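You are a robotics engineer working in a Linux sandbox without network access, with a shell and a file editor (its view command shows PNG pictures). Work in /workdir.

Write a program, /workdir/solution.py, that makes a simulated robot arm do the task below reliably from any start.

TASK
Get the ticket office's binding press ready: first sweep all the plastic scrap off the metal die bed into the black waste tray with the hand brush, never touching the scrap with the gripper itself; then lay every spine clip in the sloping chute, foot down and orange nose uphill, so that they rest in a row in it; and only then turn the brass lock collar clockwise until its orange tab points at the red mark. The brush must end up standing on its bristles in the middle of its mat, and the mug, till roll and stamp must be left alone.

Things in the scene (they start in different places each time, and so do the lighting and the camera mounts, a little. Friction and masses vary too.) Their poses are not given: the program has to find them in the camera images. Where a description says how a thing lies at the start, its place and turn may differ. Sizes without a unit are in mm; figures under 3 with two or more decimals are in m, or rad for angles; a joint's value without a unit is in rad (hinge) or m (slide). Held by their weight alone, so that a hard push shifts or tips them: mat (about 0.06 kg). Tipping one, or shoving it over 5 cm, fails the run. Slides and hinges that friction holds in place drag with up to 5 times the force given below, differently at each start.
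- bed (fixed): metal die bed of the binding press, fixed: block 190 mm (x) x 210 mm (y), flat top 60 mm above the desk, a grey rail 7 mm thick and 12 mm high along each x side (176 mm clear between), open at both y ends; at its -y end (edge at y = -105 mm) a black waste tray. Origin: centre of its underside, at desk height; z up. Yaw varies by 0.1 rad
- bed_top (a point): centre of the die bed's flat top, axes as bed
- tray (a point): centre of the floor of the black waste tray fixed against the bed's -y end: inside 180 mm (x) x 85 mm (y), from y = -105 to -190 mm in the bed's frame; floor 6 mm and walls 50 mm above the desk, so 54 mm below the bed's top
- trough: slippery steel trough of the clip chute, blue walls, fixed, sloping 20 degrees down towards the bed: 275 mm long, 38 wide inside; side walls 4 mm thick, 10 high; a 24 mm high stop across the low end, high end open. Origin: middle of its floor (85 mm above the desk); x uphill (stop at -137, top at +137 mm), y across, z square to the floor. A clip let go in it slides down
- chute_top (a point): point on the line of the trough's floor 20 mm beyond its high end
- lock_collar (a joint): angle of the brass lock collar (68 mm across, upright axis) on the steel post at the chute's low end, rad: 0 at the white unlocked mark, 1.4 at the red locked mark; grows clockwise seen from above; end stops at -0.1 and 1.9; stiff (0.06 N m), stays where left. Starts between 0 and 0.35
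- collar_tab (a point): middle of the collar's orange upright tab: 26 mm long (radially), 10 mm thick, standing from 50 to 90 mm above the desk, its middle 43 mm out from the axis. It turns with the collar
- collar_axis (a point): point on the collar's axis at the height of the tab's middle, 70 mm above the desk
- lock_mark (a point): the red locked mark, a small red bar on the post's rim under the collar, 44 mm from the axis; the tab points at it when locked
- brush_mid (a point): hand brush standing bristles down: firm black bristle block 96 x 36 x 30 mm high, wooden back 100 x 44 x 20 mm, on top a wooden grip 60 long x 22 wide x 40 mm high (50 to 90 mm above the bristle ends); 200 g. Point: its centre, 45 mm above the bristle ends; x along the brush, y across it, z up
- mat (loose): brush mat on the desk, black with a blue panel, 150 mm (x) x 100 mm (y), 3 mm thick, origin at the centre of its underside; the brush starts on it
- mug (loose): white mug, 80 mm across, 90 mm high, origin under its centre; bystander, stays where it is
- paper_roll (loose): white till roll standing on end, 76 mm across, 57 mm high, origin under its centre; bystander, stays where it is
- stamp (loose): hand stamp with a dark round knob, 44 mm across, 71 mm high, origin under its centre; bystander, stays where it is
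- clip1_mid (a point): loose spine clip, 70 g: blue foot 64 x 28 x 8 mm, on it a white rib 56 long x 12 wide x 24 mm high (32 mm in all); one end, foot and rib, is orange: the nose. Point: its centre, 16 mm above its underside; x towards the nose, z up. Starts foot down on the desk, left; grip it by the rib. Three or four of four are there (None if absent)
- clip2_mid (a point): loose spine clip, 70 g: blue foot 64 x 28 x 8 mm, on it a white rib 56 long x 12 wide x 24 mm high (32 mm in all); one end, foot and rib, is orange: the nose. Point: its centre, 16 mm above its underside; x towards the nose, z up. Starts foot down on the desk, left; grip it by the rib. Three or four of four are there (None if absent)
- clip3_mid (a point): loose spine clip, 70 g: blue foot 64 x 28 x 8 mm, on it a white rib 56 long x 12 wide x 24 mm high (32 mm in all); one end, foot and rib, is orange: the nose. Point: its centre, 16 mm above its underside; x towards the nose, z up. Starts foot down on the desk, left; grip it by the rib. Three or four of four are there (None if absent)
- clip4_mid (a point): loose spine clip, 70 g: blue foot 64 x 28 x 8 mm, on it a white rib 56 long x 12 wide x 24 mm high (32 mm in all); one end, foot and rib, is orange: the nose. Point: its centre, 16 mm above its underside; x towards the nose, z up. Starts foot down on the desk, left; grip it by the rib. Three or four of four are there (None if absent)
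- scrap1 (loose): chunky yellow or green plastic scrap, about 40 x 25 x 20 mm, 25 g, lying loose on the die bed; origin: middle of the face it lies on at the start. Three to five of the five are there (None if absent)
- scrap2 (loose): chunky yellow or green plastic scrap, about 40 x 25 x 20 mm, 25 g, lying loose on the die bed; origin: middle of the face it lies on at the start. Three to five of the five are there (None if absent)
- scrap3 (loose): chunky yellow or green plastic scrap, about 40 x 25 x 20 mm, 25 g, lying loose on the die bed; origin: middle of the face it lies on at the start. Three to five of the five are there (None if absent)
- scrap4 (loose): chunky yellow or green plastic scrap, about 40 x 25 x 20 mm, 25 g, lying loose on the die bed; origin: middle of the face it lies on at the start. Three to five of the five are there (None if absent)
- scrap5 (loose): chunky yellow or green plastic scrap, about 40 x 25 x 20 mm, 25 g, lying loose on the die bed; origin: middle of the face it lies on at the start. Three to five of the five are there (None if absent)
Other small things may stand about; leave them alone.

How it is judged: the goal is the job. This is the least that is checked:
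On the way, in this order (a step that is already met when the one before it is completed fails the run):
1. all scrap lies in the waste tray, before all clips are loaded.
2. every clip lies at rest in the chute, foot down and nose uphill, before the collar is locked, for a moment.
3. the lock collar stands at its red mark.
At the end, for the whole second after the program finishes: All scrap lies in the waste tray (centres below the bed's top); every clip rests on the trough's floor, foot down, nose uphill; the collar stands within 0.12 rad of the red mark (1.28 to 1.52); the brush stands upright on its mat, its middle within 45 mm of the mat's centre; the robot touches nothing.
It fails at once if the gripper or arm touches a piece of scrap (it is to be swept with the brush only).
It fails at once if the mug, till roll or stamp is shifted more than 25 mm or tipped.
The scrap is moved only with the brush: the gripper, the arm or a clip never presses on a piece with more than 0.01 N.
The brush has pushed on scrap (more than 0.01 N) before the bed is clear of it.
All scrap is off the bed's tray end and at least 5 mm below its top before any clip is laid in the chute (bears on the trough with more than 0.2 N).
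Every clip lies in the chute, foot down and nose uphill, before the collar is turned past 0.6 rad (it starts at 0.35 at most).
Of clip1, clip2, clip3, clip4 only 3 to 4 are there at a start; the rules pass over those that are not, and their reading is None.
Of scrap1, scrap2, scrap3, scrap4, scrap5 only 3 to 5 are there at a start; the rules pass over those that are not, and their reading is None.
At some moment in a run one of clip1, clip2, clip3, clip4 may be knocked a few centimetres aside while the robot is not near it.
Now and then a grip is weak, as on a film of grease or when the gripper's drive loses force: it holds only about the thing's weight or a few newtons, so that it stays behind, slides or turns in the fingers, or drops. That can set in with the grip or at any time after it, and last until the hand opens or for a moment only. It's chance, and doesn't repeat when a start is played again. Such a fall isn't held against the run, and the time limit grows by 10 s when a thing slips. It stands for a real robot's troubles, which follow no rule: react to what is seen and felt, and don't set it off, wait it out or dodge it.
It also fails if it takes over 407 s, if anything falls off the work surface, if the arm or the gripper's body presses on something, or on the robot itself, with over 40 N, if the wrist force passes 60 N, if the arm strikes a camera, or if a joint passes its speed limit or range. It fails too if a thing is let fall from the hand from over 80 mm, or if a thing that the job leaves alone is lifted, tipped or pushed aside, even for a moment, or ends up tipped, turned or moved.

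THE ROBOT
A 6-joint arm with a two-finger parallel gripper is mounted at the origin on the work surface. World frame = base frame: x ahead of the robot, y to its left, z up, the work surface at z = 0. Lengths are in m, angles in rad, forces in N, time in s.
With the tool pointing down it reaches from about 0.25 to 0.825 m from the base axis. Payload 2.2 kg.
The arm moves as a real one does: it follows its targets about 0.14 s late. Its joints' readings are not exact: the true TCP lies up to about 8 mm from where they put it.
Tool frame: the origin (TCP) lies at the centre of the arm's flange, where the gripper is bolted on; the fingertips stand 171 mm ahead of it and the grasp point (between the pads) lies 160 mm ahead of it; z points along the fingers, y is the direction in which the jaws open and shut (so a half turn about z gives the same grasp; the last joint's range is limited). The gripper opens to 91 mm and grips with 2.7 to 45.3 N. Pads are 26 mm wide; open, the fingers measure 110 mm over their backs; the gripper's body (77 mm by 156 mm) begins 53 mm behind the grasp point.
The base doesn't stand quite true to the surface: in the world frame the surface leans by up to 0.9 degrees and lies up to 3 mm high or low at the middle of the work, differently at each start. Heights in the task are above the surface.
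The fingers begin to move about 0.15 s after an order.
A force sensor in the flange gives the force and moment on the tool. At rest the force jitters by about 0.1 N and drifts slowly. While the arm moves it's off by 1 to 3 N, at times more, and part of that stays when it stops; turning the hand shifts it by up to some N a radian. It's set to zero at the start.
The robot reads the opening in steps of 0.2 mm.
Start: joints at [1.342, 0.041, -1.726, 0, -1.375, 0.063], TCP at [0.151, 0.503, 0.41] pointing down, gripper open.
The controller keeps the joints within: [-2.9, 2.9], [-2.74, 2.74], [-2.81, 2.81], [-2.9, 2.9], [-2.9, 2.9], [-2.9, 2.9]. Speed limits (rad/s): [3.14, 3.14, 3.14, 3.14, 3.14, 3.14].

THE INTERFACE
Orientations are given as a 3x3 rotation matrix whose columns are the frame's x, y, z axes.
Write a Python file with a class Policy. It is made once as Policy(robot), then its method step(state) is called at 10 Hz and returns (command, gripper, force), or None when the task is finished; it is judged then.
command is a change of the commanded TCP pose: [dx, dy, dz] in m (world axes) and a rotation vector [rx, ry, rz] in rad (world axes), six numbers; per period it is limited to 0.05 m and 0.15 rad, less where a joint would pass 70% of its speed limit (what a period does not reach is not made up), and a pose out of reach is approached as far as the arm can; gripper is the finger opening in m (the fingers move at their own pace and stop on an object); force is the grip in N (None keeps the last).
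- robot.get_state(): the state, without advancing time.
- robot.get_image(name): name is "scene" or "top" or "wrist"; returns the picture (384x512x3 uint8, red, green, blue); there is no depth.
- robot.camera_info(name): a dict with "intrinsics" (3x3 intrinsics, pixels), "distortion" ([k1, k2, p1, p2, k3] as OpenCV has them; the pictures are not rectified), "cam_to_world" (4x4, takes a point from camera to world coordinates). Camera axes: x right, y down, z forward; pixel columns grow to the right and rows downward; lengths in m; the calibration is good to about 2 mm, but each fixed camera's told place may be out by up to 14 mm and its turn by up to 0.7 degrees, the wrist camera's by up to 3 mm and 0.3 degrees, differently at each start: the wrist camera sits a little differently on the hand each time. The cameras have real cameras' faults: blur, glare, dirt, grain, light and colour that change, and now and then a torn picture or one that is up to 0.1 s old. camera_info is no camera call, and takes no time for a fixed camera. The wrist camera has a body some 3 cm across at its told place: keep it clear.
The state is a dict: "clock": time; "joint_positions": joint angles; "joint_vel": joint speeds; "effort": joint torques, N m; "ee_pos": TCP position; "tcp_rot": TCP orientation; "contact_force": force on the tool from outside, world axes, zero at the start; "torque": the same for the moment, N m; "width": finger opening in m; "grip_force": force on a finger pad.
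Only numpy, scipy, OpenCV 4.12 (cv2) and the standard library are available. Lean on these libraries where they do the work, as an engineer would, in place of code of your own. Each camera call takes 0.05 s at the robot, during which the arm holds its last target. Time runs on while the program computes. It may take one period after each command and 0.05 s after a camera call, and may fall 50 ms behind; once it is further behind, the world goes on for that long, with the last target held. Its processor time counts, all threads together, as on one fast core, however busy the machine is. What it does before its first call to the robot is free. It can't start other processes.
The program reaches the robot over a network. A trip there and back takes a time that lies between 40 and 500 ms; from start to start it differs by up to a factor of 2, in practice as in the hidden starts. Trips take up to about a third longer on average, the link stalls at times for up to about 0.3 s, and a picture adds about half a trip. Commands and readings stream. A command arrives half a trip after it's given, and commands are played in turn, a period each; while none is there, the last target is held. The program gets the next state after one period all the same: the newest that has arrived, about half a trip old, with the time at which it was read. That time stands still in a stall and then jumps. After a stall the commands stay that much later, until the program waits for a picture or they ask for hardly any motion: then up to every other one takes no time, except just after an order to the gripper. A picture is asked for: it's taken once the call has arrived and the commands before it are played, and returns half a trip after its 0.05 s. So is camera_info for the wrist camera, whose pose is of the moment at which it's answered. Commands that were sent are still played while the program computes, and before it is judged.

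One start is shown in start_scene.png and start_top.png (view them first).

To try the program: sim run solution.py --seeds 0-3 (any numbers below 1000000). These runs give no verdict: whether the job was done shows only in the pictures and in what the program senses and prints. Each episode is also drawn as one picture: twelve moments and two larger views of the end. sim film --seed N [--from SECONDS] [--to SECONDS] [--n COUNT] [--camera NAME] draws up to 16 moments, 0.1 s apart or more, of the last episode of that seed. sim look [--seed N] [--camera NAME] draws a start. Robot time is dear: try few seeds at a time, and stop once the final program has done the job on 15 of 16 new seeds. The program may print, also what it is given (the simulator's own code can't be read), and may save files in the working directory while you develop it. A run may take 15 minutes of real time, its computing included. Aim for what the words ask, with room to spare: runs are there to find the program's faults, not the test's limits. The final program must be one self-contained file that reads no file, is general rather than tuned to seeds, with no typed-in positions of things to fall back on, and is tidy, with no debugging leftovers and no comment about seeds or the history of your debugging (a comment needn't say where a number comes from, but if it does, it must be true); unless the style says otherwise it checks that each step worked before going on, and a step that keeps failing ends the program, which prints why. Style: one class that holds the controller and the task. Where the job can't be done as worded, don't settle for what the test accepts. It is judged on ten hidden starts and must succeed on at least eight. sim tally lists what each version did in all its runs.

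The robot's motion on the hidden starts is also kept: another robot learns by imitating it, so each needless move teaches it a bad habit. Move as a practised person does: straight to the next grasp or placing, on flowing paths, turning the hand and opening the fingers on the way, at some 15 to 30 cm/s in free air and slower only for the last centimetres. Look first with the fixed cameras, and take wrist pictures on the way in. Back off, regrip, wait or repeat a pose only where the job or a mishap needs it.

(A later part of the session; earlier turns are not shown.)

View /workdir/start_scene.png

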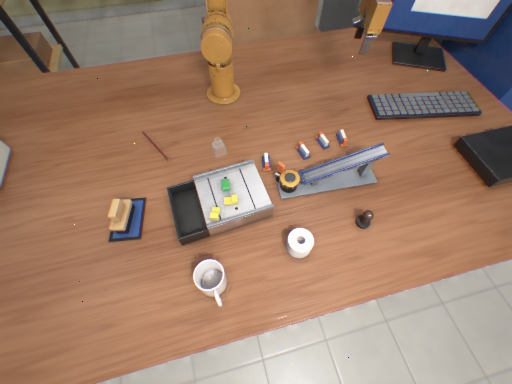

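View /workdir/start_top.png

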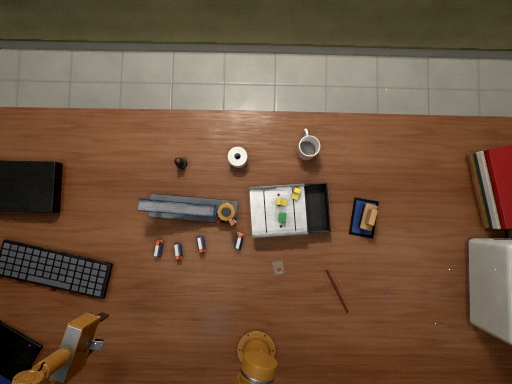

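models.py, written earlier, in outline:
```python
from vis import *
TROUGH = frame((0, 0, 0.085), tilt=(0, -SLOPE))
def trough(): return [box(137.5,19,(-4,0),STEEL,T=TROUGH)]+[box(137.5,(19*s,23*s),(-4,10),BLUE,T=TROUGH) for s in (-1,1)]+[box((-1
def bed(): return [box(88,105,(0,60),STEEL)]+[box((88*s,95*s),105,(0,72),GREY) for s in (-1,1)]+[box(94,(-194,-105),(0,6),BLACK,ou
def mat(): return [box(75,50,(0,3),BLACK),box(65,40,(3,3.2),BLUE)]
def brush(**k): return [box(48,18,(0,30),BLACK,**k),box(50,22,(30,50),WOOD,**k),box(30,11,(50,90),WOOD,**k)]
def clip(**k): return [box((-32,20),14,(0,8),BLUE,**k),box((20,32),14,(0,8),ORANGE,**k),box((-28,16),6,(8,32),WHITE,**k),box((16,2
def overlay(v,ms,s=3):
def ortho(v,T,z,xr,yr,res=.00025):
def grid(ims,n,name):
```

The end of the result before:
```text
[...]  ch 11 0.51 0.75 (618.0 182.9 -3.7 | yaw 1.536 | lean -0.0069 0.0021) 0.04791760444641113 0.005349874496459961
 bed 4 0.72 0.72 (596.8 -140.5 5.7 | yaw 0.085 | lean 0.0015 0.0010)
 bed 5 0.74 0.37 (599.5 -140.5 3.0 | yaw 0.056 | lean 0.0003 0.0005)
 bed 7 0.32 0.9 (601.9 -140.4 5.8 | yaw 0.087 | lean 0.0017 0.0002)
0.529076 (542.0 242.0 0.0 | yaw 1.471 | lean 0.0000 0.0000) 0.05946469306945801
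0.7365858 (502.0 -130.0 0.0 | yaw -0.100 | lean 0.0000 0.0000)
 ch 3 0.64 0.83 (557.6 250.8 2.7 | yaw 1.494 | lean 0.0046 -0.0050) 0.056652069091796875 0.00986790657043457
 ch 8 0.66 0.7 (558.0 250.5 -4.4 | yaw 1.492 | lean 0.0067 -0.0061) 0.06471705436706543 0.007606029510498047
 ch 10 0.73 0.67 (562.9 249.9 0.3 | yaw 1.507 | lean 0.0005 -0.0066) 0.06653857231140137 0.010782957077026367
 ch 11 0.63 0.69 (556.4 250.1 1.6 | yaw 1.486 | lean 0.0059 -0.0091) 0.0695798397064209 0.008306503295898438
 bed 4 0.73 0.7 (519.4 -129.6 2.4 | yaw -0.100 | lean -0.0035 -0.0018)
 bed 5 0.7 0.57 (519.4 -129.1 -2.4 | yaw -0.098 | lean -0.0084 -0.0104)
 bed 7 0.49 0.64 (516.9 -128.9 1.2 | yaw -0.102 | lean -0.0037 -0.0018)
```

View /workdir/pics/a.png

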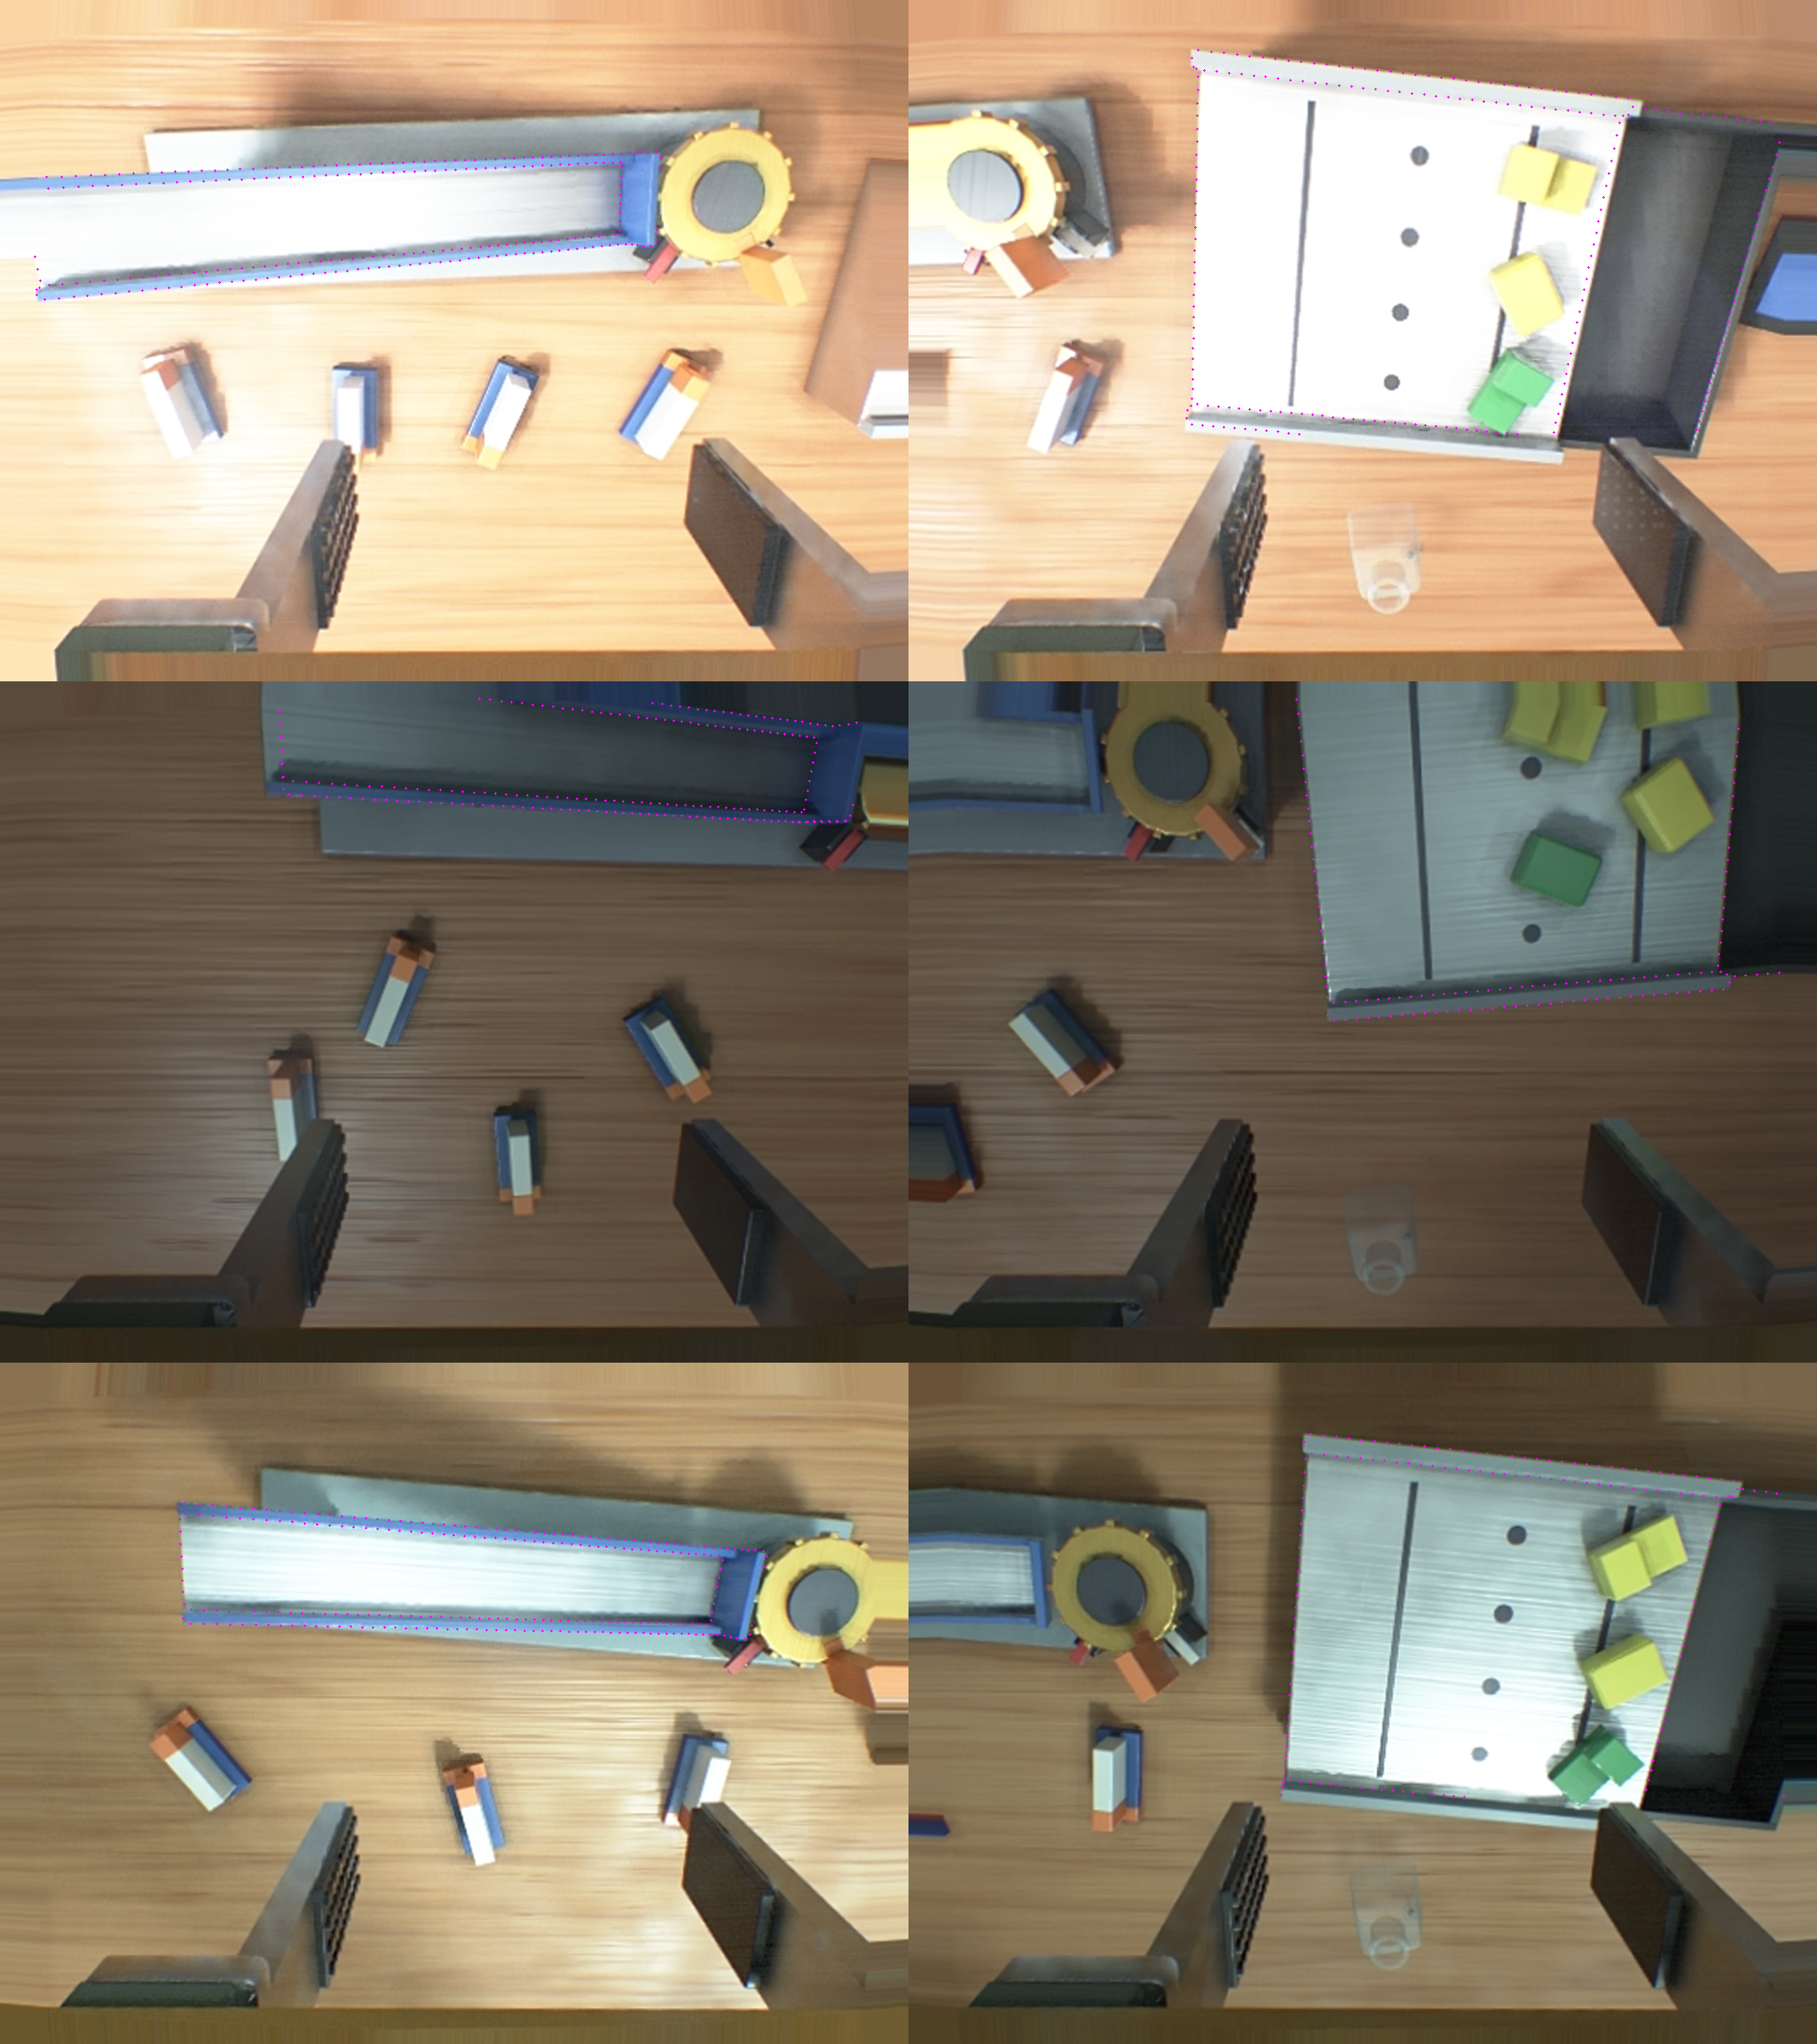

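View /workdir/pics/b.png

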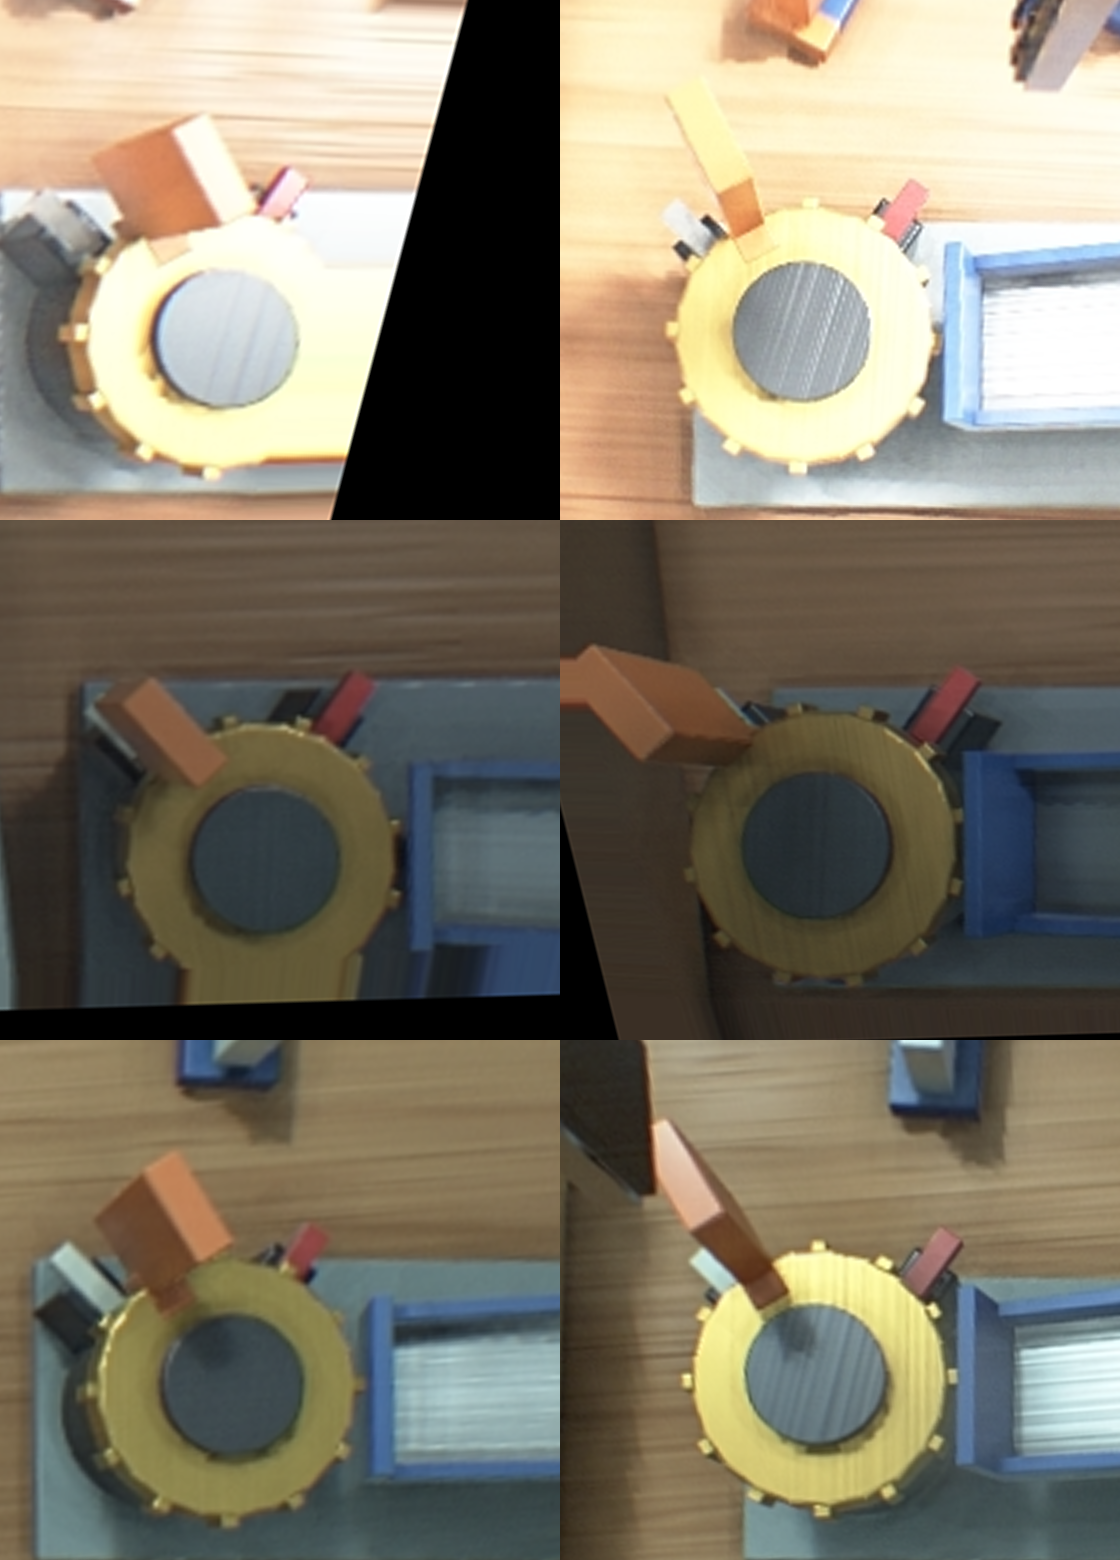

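```bash
cd /workdir; cat > t2.py <<'E'
from models import *
import pickle,time
CH=Model(trough()+[disc(-178,0,34,(50,60),BRASS,outlined=False)],5); BED=Model(bed(),6); MAT=Model(mat()+brush(T=frame((0,0,.003)),outlined=False),4)
def ticks(im,xr,yr,res):
    for x in np.arange(np.ceil(xr[0]*50),xr[1]*50)/50:
        u=int(round((x-xr[0])/res)); cv2.line(im,(u,0),(u,im.shape[0]),(255,0,255),1); cv2.putText(im,'%d'%round(x*1e3),(u+2,12),0,.4,(255,255,0))
    for y in np.arange(np.ceil(yr[0]*50),yr[1]*50)/50:
        u=int(round((yr[1]-y)/res)); cv2.line(im,(0,u),(im.shape[1],u),(255,0,255),1); cv2.putText(im,'%d'%round(y*1e3),(2,u-2),0,.4,(255,255,0))
    return im
def O(v,T,z,xr,yr,res=.00025): return ticks(ortho(v,T,z,xr,yr,res),xr,yr,res)
log,pics=pickle.load(open(f'data/tour_02.pkl','rb'))
V=[View(p['img'],p['info'],p['info']['cam_to_world']) for p in pics]
for v in V[2:]: v.valid[245:,:]=0
S=[.02,.02,.008,.01,.01,.1]; R=(10,8,6,4,3,2,2)
sh,B=V[4].fit(BED,frame((.5194,-.1296,.0024),-.1),S,R); print(sh,show(B))
sh,C=V[3].fit(CH,frame((.5576,.2508,.0027),1.494),S,R); print(sh,show(C))
s,M=V[6].search(MAT,frame((.5,-.4,0)),.06,.003,np.arange(-.3,.3,.05)); sh,M=V[6].fit(MAT,M,S,R); print(sh,show(M))
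grid([O(V[4],B,.06,(-.11,.11),(-.12,.12)),O(V[6],M,.003,(-.11,.11),(-.12,.12))],2,'a')
grid([O(V[i],C,z,(-.24,.16),(-.06,.06)) for i,z in((3,.005),(4,.005),(4,.06),(8,.06))],1,'b')
E
python3 t2.py
```

View /workdir/pics/a.png

View /workdir/pics/b.png

```text
0.6981132075471698 (519.4 -129.6 2.4 | yaw -0.100 | lean -0.0039 -0.0017)
0.8300395256916996 (557.6 250.9 2.7 | yaw 1.494 | lean 0.0049 -0.0054)
0.90234375 (496.6 -405.3 3.7 | yaw -0.119 | lean -0.0004 0.0024)
```

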